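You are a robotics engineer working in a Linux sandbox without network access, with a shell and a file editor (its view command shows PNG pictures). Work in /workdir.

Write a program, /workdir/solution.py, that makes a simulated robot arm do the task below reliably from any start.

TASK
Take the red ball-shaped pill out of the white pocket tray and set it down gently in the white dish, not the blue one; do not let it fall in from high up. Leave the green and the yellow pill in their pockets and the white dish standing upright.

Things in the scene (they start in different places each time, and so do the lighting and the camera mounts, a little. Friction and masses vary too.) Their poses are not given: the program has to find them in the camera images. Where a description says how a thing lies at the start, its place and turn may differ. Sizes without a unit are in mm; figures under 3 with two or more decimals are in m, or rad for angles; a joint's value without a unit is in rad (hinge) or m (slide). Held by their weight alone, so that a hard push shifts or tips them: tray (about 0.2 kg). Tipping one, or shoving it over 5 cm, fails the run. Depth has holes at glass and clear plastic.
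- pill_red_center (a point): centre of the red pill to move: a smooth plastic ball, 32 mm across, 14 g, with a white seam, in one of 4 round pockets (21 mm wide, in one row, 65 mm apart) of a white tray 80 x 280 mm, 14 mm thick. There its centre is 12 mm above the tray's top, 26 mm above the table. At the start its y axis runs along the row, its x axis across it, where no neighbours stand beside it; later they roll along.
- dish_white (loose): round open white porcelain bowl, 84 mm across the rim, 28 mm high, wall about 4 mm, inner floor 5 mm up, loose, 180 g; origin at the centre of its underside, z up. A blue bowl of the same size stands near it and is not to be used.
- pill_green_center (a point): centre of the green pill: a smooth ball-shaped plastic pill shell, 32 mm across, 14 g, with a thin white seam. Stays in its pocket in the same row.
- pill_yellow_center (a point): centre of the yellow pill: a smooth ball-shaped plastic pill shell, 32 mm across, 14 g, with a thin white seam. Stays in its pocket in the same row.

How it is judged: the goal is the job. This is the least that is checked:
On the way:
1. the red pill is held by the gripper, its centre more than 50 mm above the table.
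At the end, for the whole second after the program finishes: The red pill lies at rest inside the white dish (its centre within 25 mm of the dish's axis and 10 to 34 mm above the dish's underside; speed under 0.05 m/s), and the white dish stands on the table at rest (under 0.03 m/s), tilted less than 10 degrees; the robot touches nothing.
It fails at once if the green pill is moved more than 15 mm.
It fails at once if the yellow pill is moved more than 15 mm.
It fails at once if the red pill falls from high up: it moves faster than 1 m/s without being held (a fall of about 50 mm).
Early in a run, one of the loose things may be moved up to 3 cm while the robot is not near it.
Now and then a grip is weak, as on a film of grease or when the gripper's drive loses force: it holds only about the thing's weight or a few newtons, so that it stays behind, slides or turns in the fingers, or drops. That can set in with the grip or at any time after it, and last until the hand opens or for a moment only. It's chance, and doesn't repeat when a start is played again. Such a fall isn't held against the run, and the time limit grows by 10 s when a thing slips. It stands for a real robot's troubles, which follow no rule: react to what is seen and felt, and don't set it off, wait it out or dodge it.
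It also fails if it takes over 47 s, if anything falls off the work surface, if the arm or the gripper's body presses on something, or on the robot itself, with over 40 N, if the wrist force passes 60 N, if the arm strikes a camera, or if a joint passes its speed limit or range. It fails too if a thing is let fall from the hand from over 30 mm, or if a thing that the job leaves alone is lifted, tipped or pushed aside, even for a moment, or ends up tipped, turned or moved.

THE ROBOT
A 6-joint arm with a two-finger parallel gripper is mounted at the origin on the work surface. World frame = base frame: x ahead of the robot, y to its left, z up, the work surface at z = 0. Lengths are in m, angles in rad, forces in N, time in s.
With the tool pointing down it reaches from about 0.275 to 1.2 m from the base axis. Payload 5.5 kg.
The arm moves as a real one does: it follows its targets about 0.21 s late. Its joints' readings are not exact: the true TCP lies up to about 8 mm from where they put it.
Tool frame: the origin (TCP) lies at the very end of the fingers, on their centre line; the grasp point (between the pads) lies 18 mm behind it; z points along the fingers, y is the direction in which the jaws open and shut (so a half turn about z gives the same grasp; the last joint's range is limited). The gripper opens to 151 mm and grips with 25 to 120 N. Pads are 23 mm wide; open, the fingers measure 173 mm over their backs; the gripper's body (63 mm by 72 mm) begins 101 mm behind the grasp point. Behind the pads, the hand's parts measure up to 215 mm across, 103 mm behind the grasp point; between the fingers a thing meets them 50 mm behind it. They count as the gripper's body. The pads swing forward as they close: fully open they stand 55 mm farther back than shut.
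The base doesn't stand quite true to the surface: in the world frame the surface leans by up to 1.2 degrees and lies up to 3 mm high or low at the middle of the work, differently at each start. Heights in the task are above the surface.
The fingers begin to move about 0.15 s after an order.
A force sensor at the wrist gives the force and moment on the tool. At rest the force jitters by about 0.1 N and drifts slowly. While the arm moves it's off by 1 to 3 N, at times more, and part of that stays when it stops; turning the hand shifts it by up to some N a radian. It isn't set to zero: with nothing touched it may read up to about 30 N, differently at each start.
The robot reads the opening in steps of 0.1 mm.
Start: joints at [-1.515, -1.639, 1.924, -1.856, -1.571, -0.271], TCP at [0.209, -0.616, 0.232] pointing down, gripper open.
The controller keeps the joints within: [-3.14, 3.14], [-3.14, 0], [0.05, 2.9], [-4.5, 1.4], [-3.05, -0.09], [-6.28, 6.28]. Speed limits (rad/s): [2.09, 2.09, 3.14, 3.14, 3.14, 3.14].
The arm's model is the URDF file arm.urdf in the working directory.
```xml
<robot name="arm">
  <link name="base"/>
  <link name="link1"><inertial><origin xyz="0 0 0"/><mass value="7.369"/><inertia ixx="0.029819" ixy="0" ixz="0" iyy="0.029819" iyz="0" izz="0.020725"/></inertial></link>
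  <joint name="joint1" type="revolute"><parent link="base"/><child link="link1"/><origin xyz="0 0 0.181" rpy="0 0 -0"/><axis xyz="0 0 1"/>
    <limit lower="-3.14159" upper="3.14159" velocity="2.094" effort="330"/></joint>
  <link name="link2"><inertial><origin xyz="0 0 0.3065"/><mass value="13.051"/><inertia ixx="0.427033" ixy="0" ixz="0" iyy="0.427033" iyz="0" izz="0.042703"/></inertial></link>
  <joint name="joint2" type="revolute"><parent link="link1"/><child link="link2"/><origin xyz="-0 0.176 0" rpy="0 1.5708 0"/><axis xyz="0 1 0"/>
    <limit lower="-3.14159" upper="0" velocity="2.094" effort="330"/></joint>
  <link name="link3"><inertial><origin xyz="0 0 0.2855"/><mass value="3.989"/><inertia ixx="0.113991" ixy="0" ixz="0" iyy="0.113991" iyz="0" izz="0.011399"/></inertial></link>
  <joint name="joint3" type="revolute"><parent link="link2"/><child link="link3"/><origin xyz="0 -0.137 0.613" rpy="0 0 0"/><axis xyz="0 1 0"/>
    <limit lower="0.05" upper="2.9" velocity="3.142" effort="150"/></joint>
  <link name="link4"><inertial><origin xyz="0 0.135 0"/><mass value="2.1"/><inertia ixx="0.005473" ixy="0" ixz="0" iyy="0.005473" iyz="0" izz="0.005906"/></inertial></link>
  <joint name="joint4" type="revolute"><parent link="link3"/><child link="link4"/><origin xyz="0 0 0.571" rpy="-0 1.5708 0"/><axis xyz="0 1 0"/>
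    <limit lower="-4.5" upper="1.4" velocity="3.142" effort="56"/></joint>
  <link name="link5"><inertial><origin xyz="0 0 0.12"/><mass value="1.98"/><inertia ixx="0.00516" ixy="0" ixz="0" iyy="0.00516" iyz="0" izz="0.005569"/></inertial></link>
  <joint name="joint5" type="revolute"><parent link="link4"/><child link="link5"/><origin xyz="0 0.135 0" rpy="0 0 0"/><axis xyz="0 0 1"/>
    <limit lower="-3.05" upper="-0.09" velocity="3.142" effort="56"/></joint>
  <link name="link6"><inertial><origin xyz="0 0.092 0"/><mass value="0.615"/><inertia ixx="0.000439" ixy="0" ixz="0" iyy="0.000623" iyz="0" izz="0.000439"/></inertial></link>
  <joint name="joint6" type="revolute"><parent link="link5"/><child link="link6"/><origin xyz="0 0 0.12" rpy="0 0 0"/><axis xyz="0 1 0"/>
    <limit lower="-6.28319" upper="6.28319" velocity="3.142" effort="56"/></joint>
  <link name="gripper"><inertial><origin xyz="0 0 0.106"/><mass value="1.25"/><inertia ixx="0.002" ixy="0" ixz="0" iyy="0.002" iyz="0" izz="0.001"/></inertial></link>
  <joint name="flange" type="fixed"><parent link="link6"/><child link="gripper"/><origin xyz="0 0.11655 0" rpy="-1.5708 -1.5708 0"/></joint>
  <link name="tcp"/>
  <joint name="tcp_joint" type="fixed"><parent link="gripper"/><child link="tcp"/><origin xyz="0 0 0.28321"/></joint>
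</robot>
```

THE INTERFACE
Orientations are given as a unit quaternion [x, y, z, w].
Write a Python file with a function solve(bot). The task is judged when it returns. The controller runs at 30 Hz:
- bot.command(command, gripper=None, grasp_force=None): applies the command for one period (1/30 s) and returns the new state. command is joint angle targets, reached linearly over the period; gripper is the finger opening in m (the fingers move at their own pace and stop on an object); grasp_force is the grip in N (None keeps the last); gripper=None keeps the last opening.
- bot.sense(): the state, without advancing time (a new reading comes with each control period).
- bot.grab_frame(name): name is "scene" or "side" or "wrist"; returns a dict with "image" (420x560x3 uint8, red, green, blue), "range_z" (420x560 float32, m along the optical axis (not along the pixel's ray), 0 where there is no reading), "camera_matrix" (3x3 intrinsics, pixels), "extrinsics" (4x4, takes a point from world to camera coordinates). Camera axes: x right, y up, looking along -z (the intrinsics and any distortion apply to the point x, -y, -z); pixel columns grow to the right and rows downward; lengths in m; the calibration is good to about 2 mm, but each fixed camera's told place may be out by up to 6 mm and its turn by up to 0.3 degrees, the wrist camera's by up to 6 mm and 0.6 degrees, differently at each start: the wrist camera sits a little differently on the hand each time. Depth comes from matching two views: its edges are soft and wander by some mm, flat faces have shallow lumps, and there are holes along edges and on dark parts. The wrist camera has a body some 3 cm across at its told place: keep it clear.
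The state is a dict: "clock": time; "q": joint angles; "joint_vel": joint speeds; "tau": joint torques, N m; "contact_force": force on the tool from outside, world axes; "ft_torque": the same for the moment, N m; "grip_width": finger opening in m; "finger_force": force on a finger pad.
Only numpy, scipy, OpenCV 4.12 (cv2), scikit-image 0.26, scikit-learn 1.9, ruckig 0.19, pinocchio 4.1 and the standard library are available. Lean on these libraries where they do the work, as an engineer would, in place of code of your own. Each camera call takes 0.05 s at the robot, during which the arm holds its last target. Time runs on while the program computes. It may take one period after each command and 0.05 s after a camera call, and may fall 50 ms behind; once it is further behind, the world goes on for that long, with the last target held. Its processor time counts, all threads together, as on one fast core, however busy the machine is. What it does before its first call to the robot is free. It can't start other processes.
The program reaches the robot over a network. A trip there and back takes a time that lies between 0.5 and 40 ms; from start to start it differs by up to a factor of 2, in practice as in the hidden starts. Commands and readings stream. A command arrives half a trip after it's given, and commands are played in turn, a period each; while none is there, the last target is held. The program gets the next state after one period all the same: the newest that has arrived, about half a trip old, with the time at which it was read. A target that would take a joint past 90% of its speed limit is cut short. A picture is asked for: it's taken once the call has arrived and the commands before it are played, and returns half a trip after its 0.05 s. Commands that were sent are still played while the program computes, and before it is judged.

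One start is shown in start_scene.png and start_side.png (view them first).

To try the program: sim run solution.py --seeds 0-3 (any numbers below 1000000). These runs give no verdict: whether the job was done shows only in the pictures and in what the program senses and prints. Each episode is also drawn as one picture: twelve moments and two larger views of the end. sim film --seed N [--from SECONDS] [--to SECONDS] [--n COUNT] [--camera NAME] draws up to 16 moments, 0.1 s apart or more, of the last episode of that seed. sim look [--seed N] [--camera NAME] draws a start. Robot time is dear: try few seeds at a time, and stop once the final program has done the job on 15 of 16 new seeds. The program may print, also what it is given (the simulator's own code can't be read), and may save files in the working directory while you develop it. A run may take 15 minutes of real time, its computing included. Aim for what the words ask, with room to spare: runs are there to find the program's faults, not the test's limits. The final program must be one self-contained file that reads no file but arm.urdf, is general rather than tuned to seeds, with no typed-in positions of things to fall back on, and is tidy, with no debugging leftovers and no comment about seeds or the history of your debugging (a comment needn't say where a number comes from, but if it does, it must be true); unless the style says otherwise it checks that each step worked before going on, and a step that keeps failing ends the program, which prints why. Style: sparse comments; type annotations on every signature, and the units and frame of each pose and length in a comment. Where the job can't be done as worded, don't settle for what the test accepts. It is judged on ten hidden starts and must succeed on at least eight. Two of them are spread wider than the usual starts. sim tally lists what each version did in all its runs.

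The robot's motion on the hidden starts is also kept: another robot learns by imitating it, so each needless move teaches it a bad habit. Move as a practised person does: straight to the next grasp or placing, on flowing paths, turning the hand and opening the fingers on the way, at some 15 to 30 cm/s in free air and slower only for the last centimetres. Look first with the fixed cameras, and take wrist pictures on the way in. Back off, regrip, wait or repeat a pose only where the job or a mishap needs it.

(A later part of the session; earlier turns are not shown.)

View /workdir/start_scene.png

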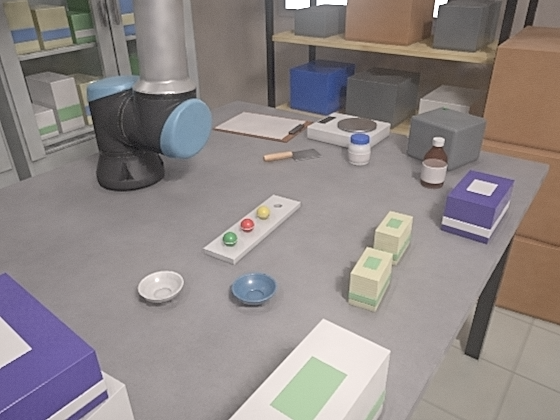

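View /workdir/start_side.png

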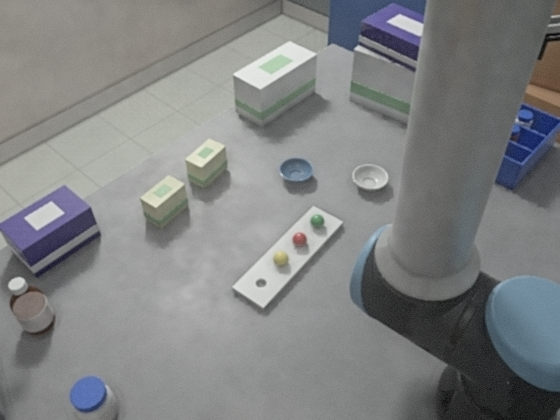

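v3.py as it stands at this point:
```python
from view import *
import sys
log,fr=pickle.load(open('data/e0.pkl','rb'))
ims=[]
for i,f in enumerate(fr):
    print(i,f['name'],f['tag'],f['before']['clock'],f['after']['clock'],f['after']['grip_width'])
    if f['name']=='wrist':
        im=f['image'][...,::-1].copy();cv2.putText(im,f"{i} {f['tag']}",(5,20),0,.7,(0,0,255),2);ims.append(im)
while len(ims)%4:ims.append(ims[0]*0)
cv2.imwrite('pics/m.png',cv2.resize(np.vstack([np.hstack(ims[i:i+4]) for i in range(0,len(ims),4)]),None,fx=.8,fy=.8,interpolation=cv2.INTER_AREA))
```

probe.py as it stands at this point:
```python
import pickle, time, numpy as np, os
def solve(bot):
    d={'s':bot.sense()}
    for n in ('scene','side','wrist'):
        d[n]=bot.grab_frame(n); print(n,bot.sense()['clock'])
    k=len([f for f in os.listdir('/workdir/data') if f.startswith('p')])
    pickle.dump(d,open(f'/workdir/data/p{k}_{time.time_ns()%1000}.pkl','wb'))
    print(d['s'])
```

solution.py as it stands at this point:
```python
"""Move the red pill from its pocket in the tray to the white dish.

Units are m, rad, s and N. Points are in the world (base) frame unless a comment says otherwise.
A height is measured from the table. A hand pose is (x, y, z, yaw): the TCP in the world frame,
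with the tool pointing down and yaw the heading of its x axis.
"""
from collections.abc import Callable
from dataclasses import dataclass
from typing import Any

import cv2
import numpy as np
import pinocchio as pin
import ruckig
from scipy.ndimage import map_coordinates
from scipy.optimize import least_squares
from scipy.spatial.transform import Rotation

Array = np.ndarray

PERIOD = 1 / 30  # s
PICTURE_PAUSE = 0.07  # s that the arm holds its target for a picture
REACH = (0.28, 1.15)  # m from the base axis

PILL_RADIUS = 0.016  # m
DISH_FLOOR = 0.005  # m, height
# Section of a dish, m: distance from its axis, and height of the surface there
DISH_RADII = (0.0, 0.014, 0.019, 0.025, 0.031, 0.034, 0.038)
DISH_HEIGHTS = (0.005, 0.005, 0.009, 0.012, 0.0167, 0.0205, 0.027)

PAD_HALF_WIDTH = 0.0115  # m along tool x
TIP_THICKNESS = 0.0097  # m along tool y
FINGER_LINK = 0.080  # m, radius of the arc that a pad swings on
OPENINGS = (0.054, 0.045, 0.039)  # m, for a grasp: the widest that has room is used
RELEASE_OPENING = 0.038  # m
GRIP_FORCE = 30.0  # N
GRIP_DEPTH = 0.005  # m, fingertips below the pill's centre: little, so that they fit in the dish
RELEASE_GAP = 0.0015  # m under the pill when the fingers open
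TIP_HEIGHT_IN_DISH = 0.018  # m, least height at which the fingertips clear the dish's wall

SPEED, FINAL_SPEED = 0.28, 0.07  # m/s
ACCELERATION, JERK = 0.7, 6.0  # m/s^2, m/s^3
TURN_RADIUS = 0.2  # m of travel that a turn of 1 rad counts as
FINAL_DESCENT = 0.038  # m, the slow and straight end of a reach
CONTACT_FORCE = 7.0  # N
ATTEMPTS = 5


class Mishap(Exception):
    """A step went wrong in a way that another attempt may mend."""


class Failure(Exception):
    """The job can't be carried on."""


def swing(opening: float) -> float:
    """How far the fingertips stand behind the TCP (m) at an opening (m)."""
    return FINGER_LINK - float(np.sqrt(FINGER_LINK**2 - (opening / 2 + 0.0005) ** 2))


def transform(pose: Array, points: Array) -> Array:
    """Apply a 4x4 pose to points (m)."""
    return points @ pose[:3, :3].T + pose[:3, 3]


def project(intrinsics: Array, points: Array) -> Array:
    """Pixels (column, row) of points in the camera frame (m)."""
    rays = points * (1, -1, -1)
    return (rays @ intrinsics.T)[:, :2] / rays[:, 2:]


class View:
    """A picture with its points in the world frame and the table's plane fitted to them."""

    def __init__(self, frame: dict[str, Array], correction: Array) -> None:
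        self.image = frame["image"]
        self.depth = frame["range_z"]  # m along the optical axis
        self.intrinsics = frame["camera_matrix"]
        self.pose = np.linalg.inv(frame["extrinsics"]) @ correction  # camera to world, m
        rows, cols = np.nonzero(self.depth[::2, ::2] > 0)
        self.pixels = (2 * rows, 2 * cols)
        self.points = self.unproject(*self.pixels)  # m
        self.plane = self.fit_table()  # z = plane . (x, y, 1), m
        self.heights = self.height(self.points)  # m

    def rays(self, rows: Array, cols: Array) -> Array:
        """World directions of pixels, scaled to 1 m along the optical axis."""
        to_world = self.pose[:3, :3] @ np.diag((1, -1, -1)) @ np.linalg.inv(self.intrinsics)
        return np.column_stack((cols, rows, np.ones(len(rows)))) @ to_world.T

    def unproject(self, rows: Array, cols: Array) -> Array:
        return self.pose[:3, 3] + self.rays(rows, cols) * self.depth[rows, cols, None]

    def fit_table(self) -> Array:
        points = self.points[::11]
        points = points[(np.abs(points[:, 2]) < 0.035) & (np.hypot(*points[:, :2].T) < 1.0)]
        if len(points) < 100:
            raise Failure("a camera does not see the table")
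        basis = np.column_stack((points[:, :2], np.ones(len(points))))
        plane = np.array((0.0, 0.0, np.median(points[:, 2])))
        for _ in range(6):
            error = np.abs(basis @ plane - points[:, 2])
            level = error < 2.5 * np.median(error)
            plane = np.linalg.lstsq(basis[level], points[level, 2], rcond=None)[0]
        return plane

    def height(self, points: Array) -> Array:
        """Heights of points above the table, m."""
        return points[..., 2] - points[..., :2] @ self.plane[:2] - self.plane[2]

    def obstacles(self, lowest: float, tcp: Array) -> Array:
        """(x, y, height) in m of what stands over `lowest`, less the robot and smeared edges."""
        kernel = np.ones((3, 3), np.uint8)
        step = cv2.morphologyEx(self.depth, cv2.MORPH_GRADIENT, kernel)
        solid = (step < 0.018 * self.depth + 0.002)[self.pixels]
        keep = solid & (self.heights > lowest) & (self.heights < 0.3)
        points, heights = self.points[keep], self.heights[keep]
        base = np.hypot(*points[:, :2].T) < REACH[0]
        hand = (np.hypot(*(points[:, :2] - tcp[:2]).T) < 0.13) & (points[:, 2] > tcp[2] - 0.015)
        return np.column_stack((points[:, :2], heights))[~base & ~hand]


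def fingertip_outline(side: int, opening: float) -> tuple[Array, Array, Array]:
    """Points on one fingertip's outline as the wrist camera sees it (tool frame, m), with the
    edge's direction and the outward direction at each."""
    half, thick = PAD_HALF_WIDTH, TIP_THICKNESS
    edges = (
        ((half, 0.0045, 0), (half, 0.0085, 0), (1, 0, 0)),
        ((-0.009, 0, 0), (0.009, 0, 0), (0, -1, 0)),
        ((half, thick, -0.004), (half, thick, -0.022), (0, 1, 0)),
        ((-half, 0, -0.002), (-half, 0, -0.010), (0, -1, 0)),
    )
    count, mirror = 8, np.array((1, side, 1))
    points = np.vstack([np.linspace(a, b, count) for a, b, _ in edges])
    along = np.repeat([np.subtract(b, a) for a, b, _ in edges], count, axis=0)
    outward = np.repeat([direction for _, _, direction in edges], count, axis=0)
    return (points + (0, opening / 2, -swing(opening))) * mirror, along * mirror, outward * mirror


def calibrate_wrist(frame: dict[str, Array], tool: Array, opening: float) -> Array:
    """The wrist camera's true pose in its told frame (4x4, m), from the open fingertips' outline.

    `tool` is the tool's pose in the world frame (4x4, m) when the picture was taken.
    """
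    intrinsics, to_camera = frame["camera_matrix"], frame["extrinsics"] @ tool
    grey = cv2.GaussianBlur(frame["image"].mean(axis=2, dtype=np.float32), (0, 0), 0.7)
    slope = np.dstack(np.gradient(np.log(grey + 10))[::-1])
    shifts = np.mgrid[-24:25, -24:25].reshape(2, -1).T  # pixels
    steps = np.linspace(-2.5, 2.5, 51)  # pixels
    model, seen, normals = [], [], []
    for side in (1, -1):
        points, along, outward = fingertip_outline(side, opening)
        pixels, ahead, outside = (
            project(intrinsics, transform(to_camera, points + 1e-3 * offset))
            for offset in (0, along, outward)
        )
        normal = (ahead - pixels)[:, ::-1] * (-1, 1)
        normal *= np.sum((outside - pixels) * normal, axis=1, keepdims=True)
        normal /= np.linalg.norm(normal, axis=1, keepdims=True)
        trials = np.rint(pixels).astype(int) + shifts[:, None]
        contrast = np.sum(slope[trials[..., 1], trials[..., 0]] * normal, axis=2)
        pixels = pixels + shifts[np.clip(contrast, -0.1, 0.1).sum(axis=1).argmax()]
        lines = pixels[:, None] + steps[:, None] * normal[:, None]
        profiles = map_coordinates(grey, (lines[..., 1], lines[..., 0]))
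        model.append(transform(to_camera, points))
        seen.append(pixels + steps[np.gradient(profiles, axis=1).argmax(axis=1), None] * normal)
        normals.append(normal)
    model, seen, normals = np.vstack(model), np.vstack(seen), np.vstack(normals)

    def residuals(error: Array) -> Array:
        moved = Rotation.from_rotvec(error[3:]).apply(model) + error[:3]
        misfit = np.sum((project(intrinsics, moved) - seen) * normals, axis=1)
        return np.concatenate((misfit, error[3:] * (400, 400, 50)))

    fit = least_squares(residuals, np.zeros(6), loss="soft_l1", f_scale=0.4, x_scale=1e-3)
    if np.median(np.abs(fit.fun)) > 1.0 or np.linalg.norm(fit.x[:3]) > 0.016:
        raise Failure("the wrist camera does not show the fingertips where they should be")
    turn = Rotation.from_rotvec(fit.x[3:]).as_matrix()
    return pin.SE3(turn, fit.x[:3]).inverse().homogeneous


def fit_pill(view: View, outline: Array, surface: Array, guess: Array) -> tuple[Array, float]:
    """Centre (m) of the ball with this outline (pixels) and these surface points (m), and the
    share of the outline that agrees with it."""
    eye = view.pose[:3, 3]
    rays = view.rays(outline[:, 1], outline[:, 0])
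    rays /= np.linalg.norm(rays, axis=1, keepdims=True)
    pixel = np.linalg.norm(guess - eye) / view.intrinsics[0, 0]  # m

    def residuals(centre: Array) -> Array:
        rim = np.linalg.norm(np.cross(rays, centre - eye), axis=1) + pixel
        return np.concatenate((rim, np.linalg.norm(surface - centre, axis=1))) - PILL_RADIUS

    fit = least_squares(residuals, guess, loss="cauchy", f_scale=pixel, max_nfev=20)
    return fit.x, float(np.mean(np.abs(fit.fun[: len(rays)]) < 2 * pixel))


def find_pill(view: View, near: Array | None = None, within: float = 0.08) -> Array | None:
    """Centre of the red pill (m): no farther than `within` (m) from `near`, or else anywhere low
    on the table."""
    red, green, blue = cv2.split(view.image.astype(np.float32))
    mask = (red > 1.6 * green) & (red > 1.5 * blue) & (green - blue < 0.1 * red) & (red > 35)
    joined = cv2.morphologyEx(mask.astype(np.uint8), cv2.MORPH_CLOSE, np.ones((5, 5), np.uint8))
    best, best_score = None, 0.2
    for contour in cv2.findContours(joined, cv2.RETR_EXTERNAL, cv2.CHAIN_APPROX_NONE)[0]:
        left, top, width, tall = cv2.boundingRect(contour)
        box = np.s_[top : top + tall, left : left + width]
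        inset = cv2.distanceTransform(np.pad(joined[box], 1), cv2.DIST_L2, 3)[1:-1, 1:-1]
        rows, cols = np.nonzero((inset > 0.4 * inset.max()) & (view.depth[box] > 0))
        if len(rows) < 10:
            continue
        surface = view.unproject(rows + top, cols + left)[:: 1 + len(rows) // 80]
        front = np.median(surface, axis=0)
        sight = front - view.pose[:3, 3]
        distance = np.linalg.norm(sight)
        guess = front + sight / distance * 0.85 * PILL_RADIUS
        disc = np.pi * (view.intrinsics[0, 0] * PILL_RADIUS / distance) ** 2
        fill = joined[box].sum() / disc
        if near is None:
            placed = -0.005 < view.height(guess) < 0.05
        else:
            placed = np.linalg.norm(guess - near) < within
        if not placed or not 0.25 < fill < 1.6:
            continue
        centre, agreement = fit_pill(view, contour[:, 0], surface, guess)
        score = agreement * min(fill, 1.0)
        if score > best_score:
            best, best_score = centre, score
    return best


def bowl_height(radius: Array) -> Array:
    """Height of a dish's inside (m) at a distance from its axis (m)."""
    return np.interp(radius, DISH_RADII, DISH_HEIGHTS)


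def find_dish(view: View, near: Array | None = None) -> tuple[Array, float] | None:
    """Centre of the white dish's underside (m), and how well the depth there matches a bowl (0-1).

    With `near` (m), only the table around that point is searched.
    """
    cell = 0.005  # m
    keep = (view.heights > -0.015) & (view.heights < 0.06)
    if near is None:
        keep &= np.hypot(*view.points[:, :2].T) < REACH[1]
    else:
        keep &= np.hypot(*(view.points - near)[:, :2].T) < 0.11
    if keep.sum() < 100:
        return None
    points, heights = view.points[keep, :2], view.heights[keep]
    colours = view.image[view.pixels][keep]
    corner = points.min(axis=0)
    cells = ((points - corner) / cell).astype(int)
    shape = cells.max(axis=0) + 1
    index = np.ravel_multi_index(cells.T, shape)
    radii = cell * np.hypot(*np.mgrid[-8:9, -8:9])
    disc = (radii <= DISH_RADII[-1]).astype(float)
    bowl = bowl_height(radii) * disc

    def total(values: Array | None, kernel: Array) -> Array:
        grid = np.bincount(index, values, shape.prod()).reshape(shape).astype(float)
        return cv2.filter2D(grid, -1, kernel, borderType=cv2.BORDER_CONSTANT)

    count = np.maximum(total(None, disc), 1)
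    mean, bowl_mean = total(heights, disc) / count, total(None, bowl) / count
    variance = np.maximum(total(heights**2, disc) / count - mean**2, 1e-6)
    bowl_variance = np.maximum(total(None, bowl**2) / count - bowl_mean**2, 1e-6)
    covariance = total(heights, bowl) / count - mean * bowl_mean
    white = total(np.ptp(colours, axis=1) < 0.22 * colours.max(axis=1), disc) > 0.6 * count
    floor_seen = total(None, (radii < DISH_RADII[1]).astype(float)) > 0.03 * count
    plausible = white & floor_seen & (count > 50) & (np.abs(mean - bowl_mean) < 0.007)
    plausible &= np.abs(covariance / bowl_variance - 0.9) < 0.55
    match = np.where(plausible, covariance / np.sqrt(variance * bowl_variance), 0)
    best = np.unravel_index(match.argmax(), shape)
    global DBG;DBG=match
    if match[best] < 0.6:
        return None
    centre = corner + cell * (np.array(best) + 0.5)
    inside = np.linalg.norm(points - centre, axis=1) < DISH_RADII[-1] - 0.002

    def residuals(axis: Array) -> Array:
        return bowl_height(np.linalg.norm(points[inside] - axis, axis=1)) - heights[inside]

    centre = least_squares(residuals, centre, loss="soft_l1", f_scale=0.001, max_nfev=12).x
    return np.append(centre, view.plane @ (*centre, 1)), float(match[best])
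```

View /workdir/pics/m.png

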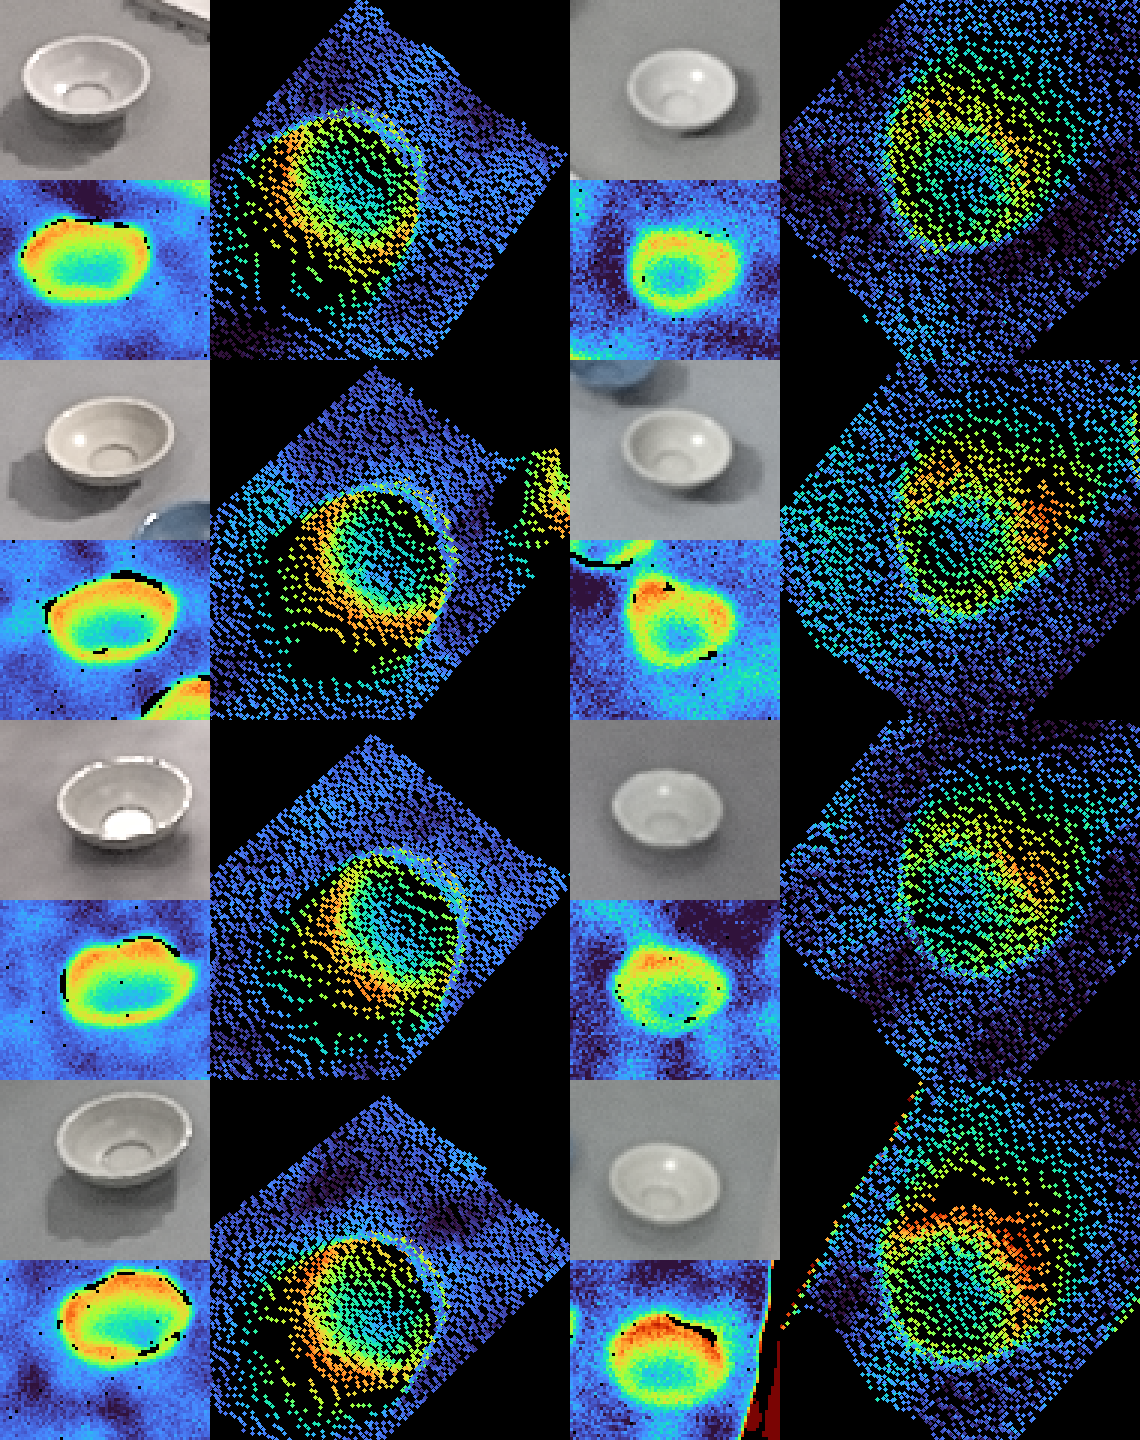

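```bash
cd /workdir; python - <<'E'
s=open('solution.py').read()
i=s.index('def bowl_height')
s=s[:i]+'''def find_dish(view: View, near: Array | None = None) -> tuple[Array, float] | None:
    """Centre of the white dish's underside (m), and how well the depth there matches a dish (0-1).

    With `near` (m), only the table around that point is searched.
    """
    cell = 0.005  # m
    keep = (view.heights > -0.015) & (view.heights < 0.045)
    if near is None:
        keep &= np.hypot(*view.points[:, :2].T) < REACH[1]
    else:
        keep &= np.hypot(*(view.points - near)[:, :2].T) < 0.12
    if keep.sum() < 100:
        return None
    points, heights = view.points[keep, :2], view.heights[keep]
    colours = view.image[view.pixels][keep]
    # Where the lines of sight cross the rim's plane, a dish is a circle from any viewpoint.
    eye = view.pose[:3, 3]
    share = (view.height(eye) - DISH_RIM) / (view.height(eye) - heights)
    crossings = eye[:2] + (points - eye[:2]) * share[:, None]
    corner = crossings.min(axis=0)
    cells = ((crossings - corner) / cell).astype(int)
    shape = cells.max(axis=0) + 1
    index = np.ravel_multi_index(cells.T, shape)
    radii = cell * np.hypot(*np.mgrid[-11:12, -11:12])
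    window, inside = (radii < 0.057).astype(float), (radii < DISH_RADII[-1]).astype(float)
    template = np.interp(radii, (0.010, 0.036, 0.040, 0.047), (0.008, 0.023, 0.023, 0.0))

    def total(values: Array | None, kernel: Array) -> Array:
        grid = np.bincount(index, values, shape.prod()).reshape(shape).astype(np.float32)
        return cv2.filter2D(grid, -1, kernel, borderType=cv2.BORDER_CONSTANT)

    count, count_inside = np.maximum(total(None, window), 1), total(None, inside)
    mean, template_mean = total(heights, window) / count, total(None, template) / count
    variance = np.maximum(total(heights**2, window) / count - mean**2, 1e-6)
    template_variance = np.maximum(total(None, template**2) / count - template_mean**2, 1e-6)
    covariance = total(heights, template) / count - mean * template_mean
    pale = np.ptp(colours, axis=1) < 0.22 * colours.max(axis=1)
    plausible = (total(pale, inside) > 0.7 * count_inside) & (count_inside > 0.3 * count)
    plausible &= (count_inside > 40) & (np.abs(mean - template_mean) < 0.007)
    plausible &= np.abs(covariance / template_variance - 1) < 0.5
    match = np.where(plausible, covariance / np.sqrt(variance * template_variance), 0)
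    best = np.unravel_index(match.argmax(), shape)
    global DBG;DBG=match
    if match[best] < 0.65:
        return None
    centre = corner + cell * (np.array(best) + 0.5)
    bowl = np.linalg.norm(crossings - centre, axis=1) < DISH_RADII[-1] - 0.003

    def residuals(axis: Array) -> Array:
        radius = np.linalg.norm(points[bowl] - axis, axis=1)
        return np.interp(radius, DISH_RADII, DISH_HEIGHTS) - heights[bowl]

    centre = least_squares(residuals, centre, loss="soft_l1", f_scale=0.001, max_nfev=12).x
    return np.append(centre, view.plane @ (*centre, 1)), float(match[best])
'''
s=s.replace("DISH_FLOOR = 0.005  # m, height\n","DISH_FLOOR, DISH_RIM = 0.005, 0.028  # m, heights\n").replace("# Section of a dish,","# Section of a dish's inside,")
open('solution.py','w').write(s)
E
OMP_NUM_THREADS=1 OPENBLAS_NUM_THREADS=1 python t1.py | grep -v ^cal
```

```text
    scene [0.609  0.0951 0.0241] 0.0233 (array([ 0.6234, -0.1294, -0.0033]), 0.8663027286529541) [0.8663 0.4839] [0.0079 0.0152 0.0666]
    side [0.6192 0.0935 0.0258] 0.0241 (array([ 0.6395, -0.1303, -0.0017]), 0.7765430808067322) [0.7765 0.7386] [0.0048 0.0093 0.0441]
    scene [0.5824 0.1507 0.0198] 0.02 (array([ 0.553 , -0.222 , -0.0022]), 0.8396843075752258) [0.8397 0.4925] [0.004  0.0129 0.0653]
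    side [0.5837 0.1515 0.0257] 0.0259 (array([ 0.5523, -0.2276, -0.0003]), 0.6556607484817505) [0.6557 0.6438] [0.0047 0.0092 0.0522]
    scene [0.6333 0.0922 0.022 ] 0.0255 (array([ 0.5342, -0.2482, -0.0026]), 0.8235612511634827) [0.8236 0.593 ] [0.0052 0.0106 0.0741]
    side [0.6371 0.0852 0.0186] 0.0268 (array([ 0.5273, -0.2579, -0.0051]), 0.7500060796737671) [0.75   0.6245] [0.0052 0.0128 0.0497]
    scene [0.4904 0.0819 0.0301] 0.0222 (array([ 0.4855, -0.2818,  0.0026]), 0.8213891386985779) [0.8214 0.531 ] [0.0036 0.0113 0.0654]
    side [0.4899 0.0765 0.0197] 0.0229 (array([ 0.0164, -0.0214, -0.0021]), 0.7482105493545532) [0.7482 0.6456] [0.0043 0.0141 0.0422]
    scene [0.4904 0.0819 0.0301] 0.0222 (array([ 0.4855, -0.2818,  0.0026]), 0.8213891386985779) [0.8214 0.531 ] [0.0055 0.0155 0.0829]
    side [0.4899 0.0765 0.0197] 0.0229 (array([ 0.0164, -0.0214, -0.0021]), 0.7482105493545532) [0.7482 0.6456] [0.0055 0.0159 0.0459]
3 None None (array([ 0.4935, -0.2915,  0.0018]), 0.8849343061447144) [0.8849 0.    ] [0.0062 0.0129 0.0139]
4 None None (array([ 0.4942, -0.2907,  0.0019]), 0.8960667252540588) [0.8961 0.    ] [0.0065 0.0047 0.0117]
5 [0.5043 0.0739 0.031 ] 0.0259 None [0.8961 0.    ] [0.0068 0.0115 0.0014]
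6 [0.5035 0.0746 0.0305] 0.0258 None [0.8961 0.    ] [0.0059 0.0085 0.0014]
7 [0.5037 0.0751 0.0302] 0.0256 None [0.8961 0.    ] [0.0062 0.0101 0.0013]
10 [0.5035 0.0748 0.0303] 0.0259 None [0.8961 0.    ] [0.006  0.0084 0.0013]
11 [0.5029 0.0747 0.0302] 0.0257 None [0.8961 0.    ] [0.0061 0.0097 0.0013]
12 [0.503  0.0747 0.0306] 0.0261 None [0.8961 0.    ] [0.0057 0.0105 0.0013]
13 [0.5032 0.0749 0.03  ] 0.0256 None [0.8961 0.    ] [0.0058 0.0095 0.0013]
14 [0.5032 0.0766 0.0311] 0.0266 None [0.8961 0.    ] [0.0056 0.0122 0.0014]
15 [0.503  0.0748 0.0302] 0.0257 None [0.8961 0.    ] [0.0056 0.0094 0.0014]
16 [0.503  0.0748 0.0302] 0.0257 None [0.8961 0.    ] [0.0055 0.0099 0.0015]
17 [0.502  0.0765 0.0307] 0.0262 None [0.8961 0.    ] [0.006  0.0138 0.0014]
18 [0.5026 0.0749 0.0302] 0.0257 None [0.8961 0.    ] [0.0056 0.0129 0.0013]
19 None None None [0. 0.] [0.0047 0.0061 0.0072]
20 None None (array([ 0.4963, -0.3082,  0.0001]), 0.9004451036453247) [0.9004 0.    ] [0.0061 0.0052 0.0161]
21 None None (array([ 0.4967, -0.3084, -0.0001]), 0.8573970794677734) [0.8574 0.    ] [0.0069 0.0036 0.0149]
22 None None (array([ 0.4958, -0.3082, -0.0002]), 0.8218197226524353) [0.8218 0.    ] [0.0059 0.0031 0.0161]
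24 None None (array([ 0.4958, -0.308 ,  0.    ]), 0.8833072185516357) [0.8833 0.    ] [0.0057 0.0054 0.0198]
```

```bash
cd /workdir; sed -i 's/global DBG;DBG=match/global DBG,DC;DBG=match;DC=corner/' solution.py; cat > t3.py <<'E'
import pickle,glob,numpy as np,cv2
import solution as S
starts=[pickle.load(open(f,'rb')) for f in sorted(glob.glob('data/p*'))]
rows=[]
for d in starts:
    row=[]
    for n in('scene','side'):
        f=d[n];v=S.View(f,np.eye(4));S.find_dish(v);M=S.DBG.copy();im=f['image'][...,::-1].copy()
        for k in range(4):
            b=np.unravel_index(M.argmax(),M.shape);x=M.max();M[max(b[0]-8,0):b[0]+9,max(b[1]-8,0):b[1]+9]=0
            c=S.DC+.005*(np.array(b)+.5);u=S.project(f['camera_matrix'],S.transform(f['extrinsics'],np.array([[*c,.028]])))[0].astype(int)
            cv2.circle(im,tuple(u),3,(0,0,255),-1);cv2.putText(im,f'{x:.2f}',tuple(u+8),0,.5,(0,0,255),1)
        row.append(im)
    rows.append(np.vstack(row))
cv2.imwrite('pics/m.png',cv2.resize(np.hstack(rows),None,fx=.85,fy=.85))
E
python t3.py
```

View /workdir/pics/m.png

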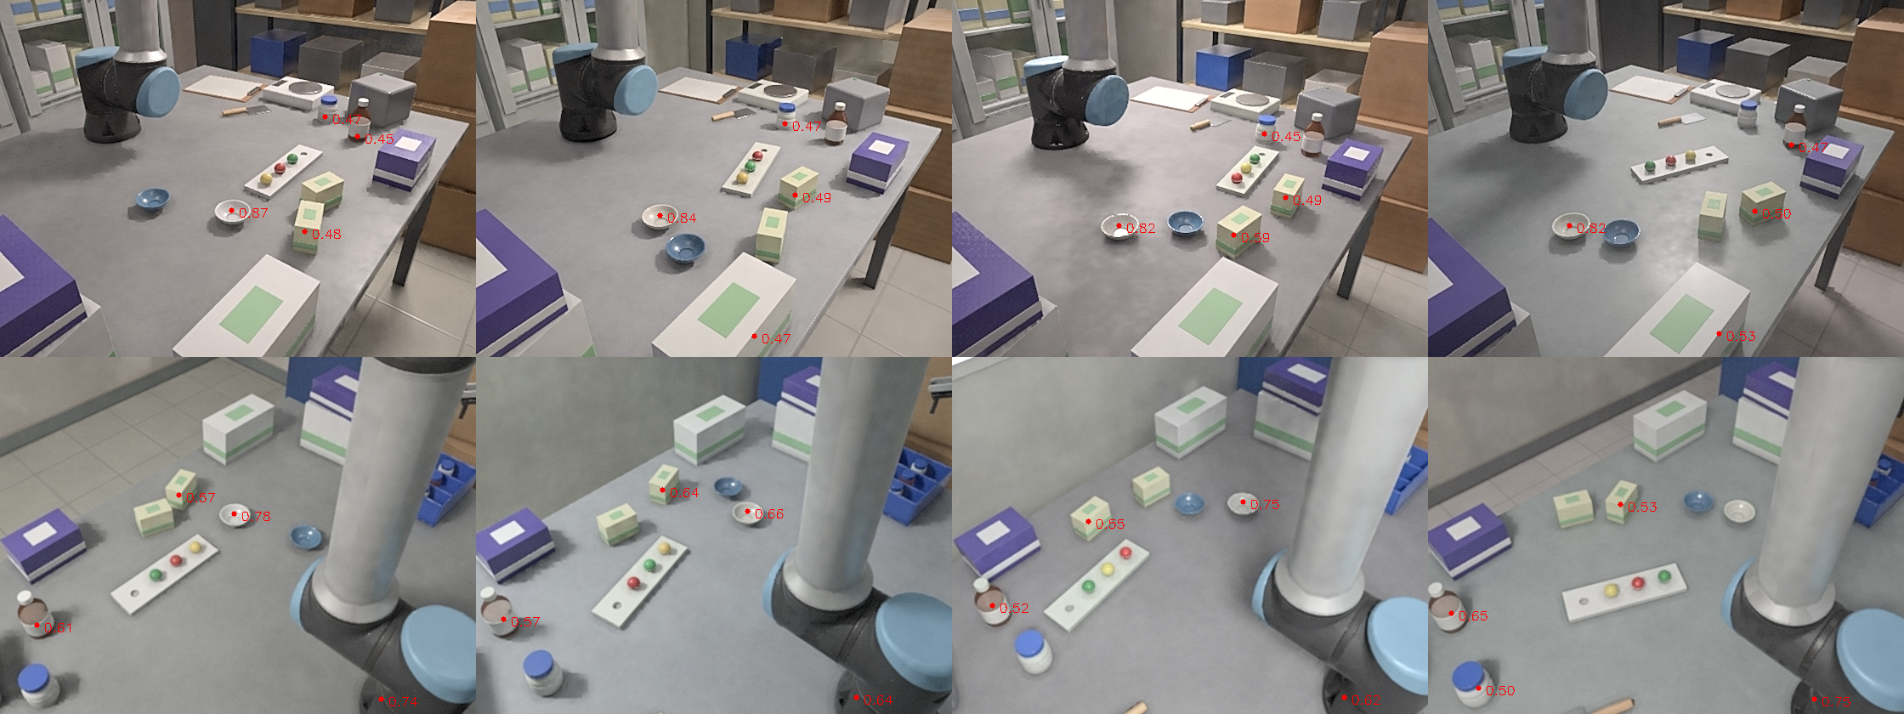

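```bash
cd /workdir; python - <<'E'
s=open('solution.py').read()
s=s.replace('''    keep = (view.heights > -0.015) & (view.heights < 0.045)
    if near is None:
        keep &= np.hypot(*view.points[:, :2].T) < REACH[1]
    else:
        keep &= np.hypot(*(view.points - near)[:, :2].T) < 0.12
''','''    if near is None:
        radius = np.hypot(*view.points[:, :2].T)
        keep = (radius > REACH[0]) & (radius < REACH[1]) & (view.heights < 0.1)
    else:
        keep = (np.hypot(*(view.points - near)[:, :2].T) < 0.12) & (view.heights < 0.04)
    keep &= view.heights > -0.015
''')
s=s.replace('''    count, count_inside = np.maximum(total(None, window), 1), total(None, inside)
    mean, template_mean = total(heights, window) / count, total(None, template) / count
    variance = np.maximum(total(heights**2, window) / count - mean**2, 1e-6)
    template_variance = np.maximum(total(None, template**2) / count - template_mean**2, 1e-6)
    covariance = total(heights, template) / count - mean * template_mean
    pale = np.ptp(colours, axis=1) < 0.22 * colours.max(axis=1)
    plausible = (total(pale, inside) > 0.7 * count_inside) & (count_inside > 0.3 * count)
    plausible &= (count_inside > 40) & (np.abs(mean - template_mean) < 0.007)
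    plausible &= np.abs(covariance / template_variance - 1) < 0.5
''','''    low = heights < 0.04
    count, count_inside = np.maximum(total(low, window), 1), total(None, inside)
    mean, template_mean = total(low * heights, window) / count, total(low, template) / count
    variance = np.maximum(total(low * heights**2, window) / count - mean**2, 1e-6)
    template_variance = np.maximum(total(low, template**2) / count - template_mean**2, 1e-6)
    covariance = total(low * heights, template) / count - mean * template_mean
    pale = np.ptp(colours, axis=1) < 0.28 * colours.max(axis=1)
    plausible = (count_inside > np.maximum(0.3 * count, 40)) & (covariance > 0.4 * template_variance)
    plausible &= total(pale, inside) > 0.7 * count_inside
    plausible &= total(low, inside) > 0.9 * count_inside
''')
s=s.replace("match[best] < 0.65","match[best] < 0.6")
s+='''

def clearance(obstacles: Array, place: Array, yaw: float, opening: float) -> float:
    """Least level distance (m) from the hand to obstacles, both given as (x, y, height) in m."""
    offsets = obstacles - place
    x = offsets[:, :2] @ (np.cos(yaw), np.sin(yaw))
    y = np.abs(offsets[:, :2] @ (-np.sin(yaw), np.cos(yaw)))
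    half = opening / 2
    # Boxes in the tool frame, m: x range, |y| range, and the underside's distance behind the TCP
    fingers = (-PAD_HALF_WIDTH, PAD_HALF_WIDTH, half, half + TIP_THICKNESS, swing(opening))
    links = (-0.019, 0.019, 0.0, half + 0.037, 0.035)
    body = (-0.036, 0.036, 0.0, 0.05, 0.105)
    camera = (0.0, 0.125, 0.0, 0.04, 0.19)
    least = np.inf
    for x0, x1, y0, y1, underside in (fingers, links, body, camera):
        gaps = np.hypot(x - np.clip(x, x0, x1), y - np.clip(y, y0, y1))
        least = gaps[offsets[:, 2] > underside].min(initial=least)
    return float(least)


def roomiest_yaw(obstacles: Array, place: Array, yaw: float, opening: float) -> float:
    """The yaw near `yaw` with most room for the hand at `place`, which is (x, y, height) in m."""
    nearby = obstacles[np.hypot(*(obstacles - place)[:, :2].T) < 0.17]
    nearby = nearby[:: 1 + len(nearby) // 1500]
    turns = np.radians(np.arange(-90, 91, 10))
    room = np.array([clearance(nearby, place, yaw + turn, opening) for turn in turns])
    return yaw + float(turns[np.argmax(np.minimum(room, 0.04) - 0.004 * np.abs(turns))])


def highest_on_way(obstacles: Array, start: Array, end: Array) -> float:
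    """The least height (m) at which the fingertips pass over all between two points (m)."""
    way, offsets = (end - start)[:2], obstacles[:, :2] - start[:2]
    share = np.clip(offsets @ way / max(way @ way, 1e-9), 0, 1)
    aside = np.linalg.norm(offsets - share[:, None] * way, axis=1)
    hand_underside = np.interp(aside, (0.045, 0.05, 0.08, 0.085, 0.14), (0, 0.035, 0.035, 0.19, 0.19))
    return float((obstacles[:, 2] - hand_underside)[aside < 0.14].max(initial=0.0))


@dataclass
class Stroke:
    """One smooth, straight change of the hand pose. Strokes that overlap in time add up."""

    change: Array  # (x, y, z, yaw) in the world frame, m and rad
    start: float  # s
    profile: ruckig.Trajectory  # share of the change that is done

    @property
    def end(self) -> float:
        return self.start + self.profile.duration

    def at(self, time: float) -> Array:
        elapsed = min(max(time - self.start, 0.0), self.profile.duration)
        return self.change * self.profile.at_time(elapsed)[0][0]


class Arm:
    """Plays strokes on the robot and takes pictures on the way."""

    def __init__(self, bot: Any) -> None:
        self.model = pin.buildModelFromUrdf("arm.urdf")
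        self.data = self.model.createData()
        self.tcp = self.model.getFrameId("tcp")
        self.bot = bot
        self.state = bot.sense()
        self.joints = np.array(self.state["q"])
        self.opening: float | None = None  # m, as ordered
        self.time = 0.0  # s along the strokes
        self.origin = self.measured()
        self.strokes: list[Stroke] = []
        self.watch: Callable[[], None] | None = None  # called every period

    def tool(self, joints: Array) -> pin.SE3:
        """The tool's pose in the world frame, m."""
        pin.framesForwardKinematics(self.model, self.data, joints)
        return self.data.oMf[self.tcp].copy()

    def measured(self) -> Array:
        """The hand pose by the joints' readings."""
        tool = self.tool(np.array(self.state["q"]))
        return np.append(tool.translation, np.arctan2(tool.rotation[1, 0], tool.rotation[0, 0]))

    def target(self) -> Array:
        """The hand pose that is being ordered now."""
        return self.origin + sum(stroke.at(self.time) for stroke in self.strokes)

    def goal(self) -> Array:
        """The hand pose in which the strokes end."""
        return self.origin + sum(stroke.change for stroke in self.strokes)

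    def add(self, change: Array, start: float = 0.0, speed: float = SPEED) -> float:
        """Plan a change of the hand pose from `start` (s) or now; returns when it ends (s)."""
        length = max(np.linalg.norm(change[:3]), TURN_RADIUS * abs(change[3]), 1e-5)
        limits, profile = ruckig.InputParameter(1), ruckig.Trajectory(1)
        limits.current_position, limits.target_position = [0.0], [1.0]
        limits.max_velocity = [speed / length]
        limits.max_acceleration = [ACCELERATION / length]
        limits.max_jerk = [JERK / length]
        ruckig.Ruckig(1).calculate(limits, profile)
        self.strokes.append(Stroke(np.array(change), max(start, self.time), profile))
        return self.strokes[-1].end

    def add_rise(self, rise: float, start: float = 0.0, speed: float = SPEED) -> float:
        """Plan a vertical stroke (m, up)."""
        return self.add(np.array((0.0, 0.0, rise, 0.0)), start, speed)

    def solve_joints(self, pose: Array) -> Array:
        """Joint angles for a hand pose, next to the last ones."""
        cos, sin = np.cos(pose[3]), np.sin(pose[3])
        wanted = pin.SE3(np.array(((cos, sin, 0), (sin, -cos, 0), (0, 0, -1))), pose[:3])
        joints = self.joints.copy()
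        for _ in range(10):
            error = pin.log6(self.tool(joints).actInv(wanted)).vector
            if np.linalg.norm(error) < 1e-6:
                return joints
            jacobian = pin.computeFrameJacobian(self.model, self.data, joints, self.tcp)
            joints += np.linalg.solve(jacobian, error)
        raise Failure("the hand's path leaves the arm's reach")

    def step(self, advance: float = PERIOD) -> None:
        self.time += advance
        self.joints = self.solve_joints(self.target())
        self.state = self.bot.command(self.joints, gripper=self.opening, grasp_force=GRIP_FORCE)
        if self.watch:
            self.watch()

    def run(self, until: float, done: Callable[[], bool] = lambda: False) -> bool:
        """Play the strokes up to a time (s), or until `done`; tells whether it was done."""
        while self.time < until and not done():
            self.step()
        return done()

    def end(self) -> float:
        """When the last stroke ends, s."""
        return max([self.time] + [stroke.end for stroke in self.strokes])

    def restart_at(self, pose: Array) -> None:
        """Drop the strokes and hold a hand pose."""
        self.origin, self.strokes = pose, []

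    def brake(self) -> None:
        """Slow down along the path and drop the rest of it."""
        for rate in np.linspace(0.9, 0.1, 8):
            self.step(rate * PERIOD)
        self.restart_at(self.target())

    def picture(self, camera: str) -> dict[str, Array]:
        """Take a picture. The target leads before the pause and catches up after it, so that
        the arm keeps its pace."""
        self.step(PERIOD + PICTURE_PAUSE / 2)
        frame = self.bot.grab_frame(camera)
        self.time += PICTURE_PAUSE / 2
        return frame


class Job:
    """Picks the red pill up, wherever it lies, and sets it down in the white dish."""

    def __init__(self, bot: Any) -> None:
        self.arm = Arm(bot)
        frames = [bot.grab_frame(camera) for camera in ("side", "scene", "wrist")]
        tool = self.arm.tool(self.arm.joints).homogeneous
        self.correction = calibrate_wrist(frames[2], tool, self.arm.state["grip_width"])
        views = [View(frame, np.eye(4)) for frame in frames[:2]]
        self.view = views[0]  # the newest view, which gives the table's plane

        pills = [pill for view in views if (pill := find_pill(view)) is not None]
        dishes = [dish for view in views if (dish := find_dish(view)) is not None]
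        if not pills or not dishes:
            raise Failure(f"the fixed cameras don't show the {'white dish' if pills else 'red pill'}")
        self.pill = pills[0]  # centre, m
        self.dish = max(dishes, key=lambda dish: dish[1])[0]  # centre of the underside, m
        obstacles = np.vstack([view.obstacles(0.025, tool[:3, 3]) for view in views])
        # (x, y, height), m
        self.obstacles = obstacles[np.hypot(*(obstacles - self.pill)[:, :2].T) > 0.035]

    def look(self, camera: str) -> View:
        return View(self.arm.picture(camera), self.correction if camera == "wrist" else np.eye(4))

    def levelled(self, point: Array) -> Array:
        """A point (m) as (x, y, height)."""
        return np.append(point[:2], self.view.height(point[:3]))

    def reach(self, goal: Array, hover: float, aim: Callable[[Array], Array | None]) -> None:
        """Move the hand to the pose `goal` in one arc that comes down from `hover` (m) above it.

        `aim` takes the goal and returns a better one from the newest wrist view, or None.
        """
        arm = self.arm
        start = arm.goal()
        table = goal[2] - self.view.height(goal[:3])
        tallest = highest_on_way(self.obstacles, start, goal)
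        cruise = max(goal[2] + hover, table + tallest + 0.035)  # z, m
        risen = arm.add_rise(cruise - start[2]) if cruise > start[2] + 0.01 else arm.time
        above = arm.add(np.array((*goal[:2], cruise, goal[3])) - arm.goal(), risen - 0.35)
        lowered = arm.add_rise(goal[2] + FINAL_DESCENT - cruise, max(above - 0.45, risen))

        arm.run(max(above - 0.2, risen))
        for count in range(6):
            self.view = self.look("wrist")
            better = aim(goal)
            if better is None:
                arm.run(arm.time + 0.25)
                continue
            change, goal = better - goal, better
            corrected = arm.add(change)
            if count and np.linalg.norm(change * (1, 1, 1, 0.05)) < 0.004:
                break
            arm.run(max(corrected - 0.2, lowered - 0.35))
        else:
            raise Mishap("the wrist camera gave no steady view of the goal")
        self.descend(arm.add_rise(-FINAL_DESCENT, lowered - 0.25, FINAL_SPEED))

    def descend(self, end: float) -> None:
        """Play the last stroke, which ends at `end` (s), and stop at once on touching something."""
        arm = self.arm
        goal, forces = arm.goal(), []

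        def touched() -> bool:
            forces.append(arm.state["contact_force"][2])
            return forces[-1] - np.median(forces) > CONTACT_FORCE

        def arrived() -> bool:
            return np.linalg.norm((arm.measured() - goal)[:3]) < 0.001

        arm.run(end + 1.0, lambda: touched() or arrived())
        if touched():
            stop = np.append(arm.measured()[:3] + (0, 0, 0.0005), goal[3])
            arm.restart_at(stop)
            if stop[2] - goal[2] > GRIP_DEPTH:
                raise Mishap("the hand touched something on the way down")

    def aim_at_pill(self, goal: Array) -> Array | None:
        pill = find_pill(self.view, self.pill)
        if pill is None:
            return None
        self.pill = pill
        tcp = pill - (0, 0, GRIP_DEPTH + swing(2 * PILL_RADIUS))
        place = self.levelled(tcp)
        seen = self.view.obstacles(place[2], self.arm.measured()[:3])
        seen = seen[np.hypot(*(seen - pill)[:, :2].T) > PILL_RADIUS + 0.006]
        obstacles = np.vstack((seen, self.obstacles[self.obstacles[:, 2] > 0.06]))
        yaw = goal[3]
        for opening in OPENINGS:
            if clearance(obstacles, place, yaw, opening) < 0.004:
                yaw = roomiest_yaw(obstacles, place, yaw, opening)
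            if clearance(obstacles, place, yaw, opening) >= 0.004:
                break
        self.arm.opening = opening
        return np.append(tcp, yaw)

    def aim_at_dish(self, goal: Array) -> Array | None:
        dish = find_dish(self.view, self.dish)
        if dish is None:
            return None
        self.dish = dish[0]
        tool = self.view.pose @ np.linalg.inv(self.camera_on_hand)
        pill = find_pill(self.view, tool[:3, 3], 0.03)
        if pill is None:
            raise Mishap("the pill is no longer seen between the fingers")
        hold = pill - tool[:3, 3]  # TCP to the pill's centre, m
        height = max(DISH_FLOOR + PILL_RADIUS + RELEASE_GAP - hold[2],
                     TIP_HEIGHT_IN_DISH - swing(2 * PILL_RADIUS))
        return np.append(self.dish + (0, 0, height), goal[3])

    def pick(self) -> None:
        arm = self.arm
        if not REACH[0] < np.hypot(*self.pill[:2]) < REACH[1]:
            raise Failure("the pill lies out of reach")
        start = arm.goal()
        tcp = self.pill - (0, 0, GRIP_DEPTH)
        yaw = roomiest_yaw(self.obstacles, self.levelled(tcp), start[3], OPENINGS[0])
        arm.opening = OPENINGS[0]
        hover = np.clip(0.4 * np.linalg.norm((tcp - start[:3])[:2]), 0.06, 0.11)
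        self.reach(np.append(tcp, yaw), hover, self.aim_at_pill)
        arm.opening = 0.0
        gripped = arm.run(arm.time + 1.0, lambda: arm.state["finger_force"] > 0.5 * GRIP_FORCE)
        if abs(arm.state["grip_width"] - 2 * PILL_RADIUS) > 0.004:
            raise Mishap("the fingers did not close on the pill")
        if not gripped:
            raise Mishap("the grip is weak")

    def check_hold(self) -> None:
        if self.arm.state["grip_width"] < 2 * PILL_RADIUS - 0.006:
            raise Mishap("the pill slipped out of the fingers")

    def place(self) -> None:
        arm = self.arm
        tcp = self.dish + (0, 0, TIP_HEIGHT_IN_DISH)
        place, yaw = np.append(tcp[:2], TIP_HEIGHT_IN_DISH), arm.goal()[3]
        tall = self.obstacles[self.obstacles[:, 2] > 0.045]
        if clearance(tall, place, yaw, RELEASE_OPENING) < 0.02:
            yaw = roomiest_yaw(tall, place, yaw, RELEASE_OPENING)
        arm.watch = self.check_hold
        try:
            self.reach(np.append(tcp, yaw), 0.065, self.aim_at_dish)
        finally:
            arm.watch = None
        arm.opening = RELEASE_OPENING
        if not arm.run(arm.time + 1.0, lambda: arm.state["grip_width"] > RELEASE_OPENING - 0.003):
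            raise Failure("the fingers don't open")

    def withdraw(self) -> None:
        """Raise the hand until the wrist camera sees what is under it."""
        arm = self.arm
        arm.run(arm.add_rise(max(0.085 - self.view.height(arm.goal()[:3]), 0.0)) - 0.1)

    def find_resting_pill(self) -> Array:
        """Centre of the pill (m), once it has stopped rolling."""
        arm, last, misses = self.arm, None, 0
        deadline = arm.time + 20.0
        while arm.time < deadline:
            for camera in ("wrist", "side", "scene"):
                view = self.look(camera)
                pill = find_pill(view)
                if pill is not None:
                    break
            else:
                misses += 1
                if misses > 6:
                    raise Failure("no camera shows the pill")
                if misses in (2, 4):
                    arm.run(arm.add_rise(0.08) + 0.2)
                arm.run(arm.time + 0.3)
                continue
            if last is not None and np.linalg.norm((pill - last)[:2]) < 0.003:
                self.view = view
                return pill
            last = pill
            arm.run(arm.time + 0.2)
        raise Failure("the pill does not come to rest")

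    def pill_in_dish(self) -> bool:
        if np.hypot(*(self.pill - self.dish)[:2]) > 0.07:
            return False
        dish = find_dish(self.view, self.dish)
        if dish is not None:
            self.dish = dish[0]
        return np.hypot(*(self.pill - self.dish)[:2]) < 0.02 and self.view.height(self.pill) < 0.034

    def run(self) -> None:
        for _ in range(ATTEMPTS):
            try:
                self.pick()
                self.place()
            except Mishap as mishap:
                print(f"{self.arm.state['clock']:.1f} s: {mishap}")
                self.arm.brake()
                self.arm.opening = OPENINGS[0]
            self.withdraw()
            self.pill = self.find_resting_pill()
            if self.pill_in_dish():
                off = np.hypot(*(self.pill - self.dish)[:2])
                print(f"Done: the red pill rests in the white dish, {off * 1e3:.0f} mm off its axis.")
                return
        raise Failure(f"the pill is not in the dish after {ATTEMPTS} attempts")


def solve(bot: Any) -> None:
    try:
        Job(bot).run()
    except Failure as failure:
        print(f"Stopped: {failure}.")
'''
s=s.replace('''        views = [View(frame, np.eye(4)) for frame in frames[:2]]
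''','''        # the wrist camera's pose in the tool frame, m
        self.camera_on_hand = np.linalg.inv(frames[2]["extrinsics"] @ tool) @ self.correction
        views = [View(frame, np.eye(4)) for frame in frames[:2]]
''')
open('solution.py','w').write(s)
E
OMP_NUM_THREADS=1 OPENBLAS_NUM_THREADS=1 python t1.py | grep -v ^cal | cut -c1-170
cat > mkdev.py <<'E'
# builds dev.py = solution + recorder (+ optional extra code)
import sys
s=open('solution.py').read()
s+='''

import pickle,time,os
class Rec:
    def __init__(s,b):s.b=b;s.log=[];s.fr=[]
    def sense(s):return s.b.sense()
    def command(s,q,gripper=None,grasp_force=None):
        r=s.b.command(q,gripper=gripper,grasp_force=grasp_force);s.log.append((q.copy(),gripper,r));return r
    def grab_frame(s,n):
        f=s.b.grab_frame(n);s.fr.append(dict(f,name=n,after=s.b.sense()));return f
np.set_printoptions(precision=4,suppress=True,linewidth=170)
def traced(name):
    o=getattr(Job,name)
    def w(self,*a):
        r=o(self,*a);print(f"{self.arm.state['clock']:.2f}",name,r,'at',self.arm.measured());return r
    setattr(Job,name,w)
for n in('aim_at_pill','aim_at_dish','descend','pick','place','find_resting_pill'):traced(n)
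def extra(job):pass
'''
if len(sys.argv)>1:s+=open(sys.argv[1]).read()
s+='''
def solve(bot):
    r=Rec(bot);j=None
    try:
        j=Job(r);print('pill',j.pill,'dish',j.dish,'cal',j.correction[:3,3]);j.run();extra(j)
    except Failure as f:print('Stopped',f)
    finally:
        fn=f'/workdir/data/r{int(time.time())%100000}_{os.getpid()%1000}_{time.time_ns()%997}.pkl';print(fn)
        pickle.dump((r.log,r.fr),open(fn,'wb'))
'''
open('dev.py','w').write(s)
E
cat > touch.py <<'E'
def extra(j):
    a=j.arm;a.opening=.032
    d=j.dish[:2]/np.linalg.norm(j.dish[:2])
    best=max([np.array([np.cos(t),np.sin(t)]) for t in np.arange(0,6.28,.4)],key=lambda d:np.hypot(*(j.obstacles[:,:2]-j.dish[:2]-.11*d).T).min())
    a.run(a.add(np.r_[.11*best,0,0])+.4);v=j.look('wrist');g=a.goal();tab=g[2]-v.height(g[:3])
    a.run(a.add_rise(tab+.004-g[2])+.5);f0=a.state['contact_force'][2]
    a.add_rise(-.01,0,.004);a.run(a.end()+.3,lambda:a.state['contact_force'][2]-f0>2)
    m=a.measured();print('TOUCH: predicted tip height mm',(m[2]-tab+swing(.032))*1e3,a.state['contact_force'][2]-f0)
    a.restart_at(m);a.run(a.add_rise(.04))
E
```

```text
    scene [0.609  0.0951 0.0241] 0.0233 (array([ 0.6233, -0.1296, -0.0033]), 0.8719790577888489) [0.872  0.4625] [0.0049 0.0128 0.1087]
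    side [0.6192 0.0935 0.0258] 0.0241 (array([ 0.6386, -0.1306, -0.0017]), 0.7909862399101257) [0.791  0.4222] [0.0054 0.0119 0.0528]
    scene [0.5824 0.1507 0.0198] 0.02 (array([ 0.553 , -0.2218, -0.0022]), 0.8582064509391785) [0.8582 0.4691] [0.0049 0.0128 0.0764]
    side [0.5837 0.1515 0.0257] 0.0259 (array([ 0.5521, -0.2277, -0.0003]), 0.6551711559295654) [0.6552 0.4421] [0.0047 0.0109 0.0489]
    scene [0.6333 0.0922 0.022 ] 0.0255 (array([ 0.5344, -0.2482, -0.0026]), 0.8300946354866028) [0.8301 0.4483] [0.0049 0.0084 0.0961]
    side [0.6371 0.0852 0.0186] 0.0268 (array([ 0.5275, -0.2575, -0.0051]), 0.7303081750869751) [0.7303 0.5598] [0.005  0.0095 0.049 ]
    scene [0.4904 0.0819 0.0301] 0.0222 (array([ 0.4859, -0.2825,  0.0026]), 0.8294947147369385) [0.8295 0.7491] [0.0035 0.0075 0.0807]
    side [0.4899 0.0765 0.0197] 0.0229 None [0.5944 0.4852] [0.0051 0.0148 0.0483]
    scene [0.4904 0.0819 0.0301] 0.0222 (array([ 0.4859, -0.2825,  0.0026]), 0.8294947147369385) [0.8295 0.7491] [0.005 0.009 0.078]
    side [0.4899 0.0765 0.0197] 0.0229 None [0.5944 0.4852] [0.0052 0.0128 0.0365]
3 None None (array([ 0.4935, -0.2915,  0.0018]), 0.8849343061447144) [0.8849 0.    ] [0.0049 0.0104 0.0115]
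4 None None (array([ 0.4942, -0.2907,  0.0019]), 0.8960667252540588) [0.8961 0.    ] [0.0055 0.0025 0.0097]
5 [0.5043 0.0739 0.031 ] 0.0259 None [0.8961 0.    ] [0.0052 0.0108 0.001 ]
6 [0.5035 0.0746 0.0305] 0.0258 None [0.8961 0.    ] [0.0056 0.009  0.0008]
7 [0.5037 0.0751 0.0302] 0.0256 None [0.8961 0.    ] [0.0042 0.0111 0.0014]
10 [0.5035 0.0748 0.0303] 0.0259 None [0.8961 0.    ] [0.006  0.0083 0.0008]
11 [0.5029 0.0747 0.0302] 0.0257 None [0.8961 0.    ] [0.0044 0.0107 0.0013]
12 [0.503  0.0747 0.0306] 0.0261 None [0.8961 0.    ] [0.0054 0.0098 0.001 ]
13 [0.5032 0.0749 0.03  ] 0.0256 None [0.8961 0.    ] [0.0056 0.0098 0.0013]
14 [0.5032 0.0766 0.0311] 0.0266 None [0.8961 0.    ] [0.0046 0.0117 0.0012]
15 [0.503  0.0748 0.0302] 0.0257 None [0.8961 0.    ] [0.0045 0.0091 0.0011]
16 [0.503  0.0748 0.0302] 0.0257 None [0.8961 0.    ] [0.0047 0.0117 0.001 ]
17 [0.502  0.0765 0.0307] 0.0262 None [0.8961 0.    ] [0.0051 0.0136 0.0009]
18 [0.5026 0.0749 0.0302] 0.0257 None [0.8961 0.    ] [0.0049 0.0106 0.0012]
19 None None None [0. 0.] [0.0047 0.0052 0.008 ]
20 None None (array([ 0.4963, -0.3082,  0.0001]), 0.9004451036453247) [0.9004 0.    ] [0.0065 0.0037 0.0172]
21 None None (array([ 0.4967, -0.3084, -0.0001]), 0.8594825863838196) [0.8595 0.    ] [0.0058 0.0021 0.0121]
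22 None None (array([ 0.4958, -0.3083, -0.0002]), 0.8348140120506287) [0.8348 0.    ] [0.0043 0.0042 0.0193]
24 None None (array([ 0.4958, -0.308 ,  0.    ]), 0.8833072185516357) [0.8833 0.    ] [0.0066 0.0038 0.019 ]
```

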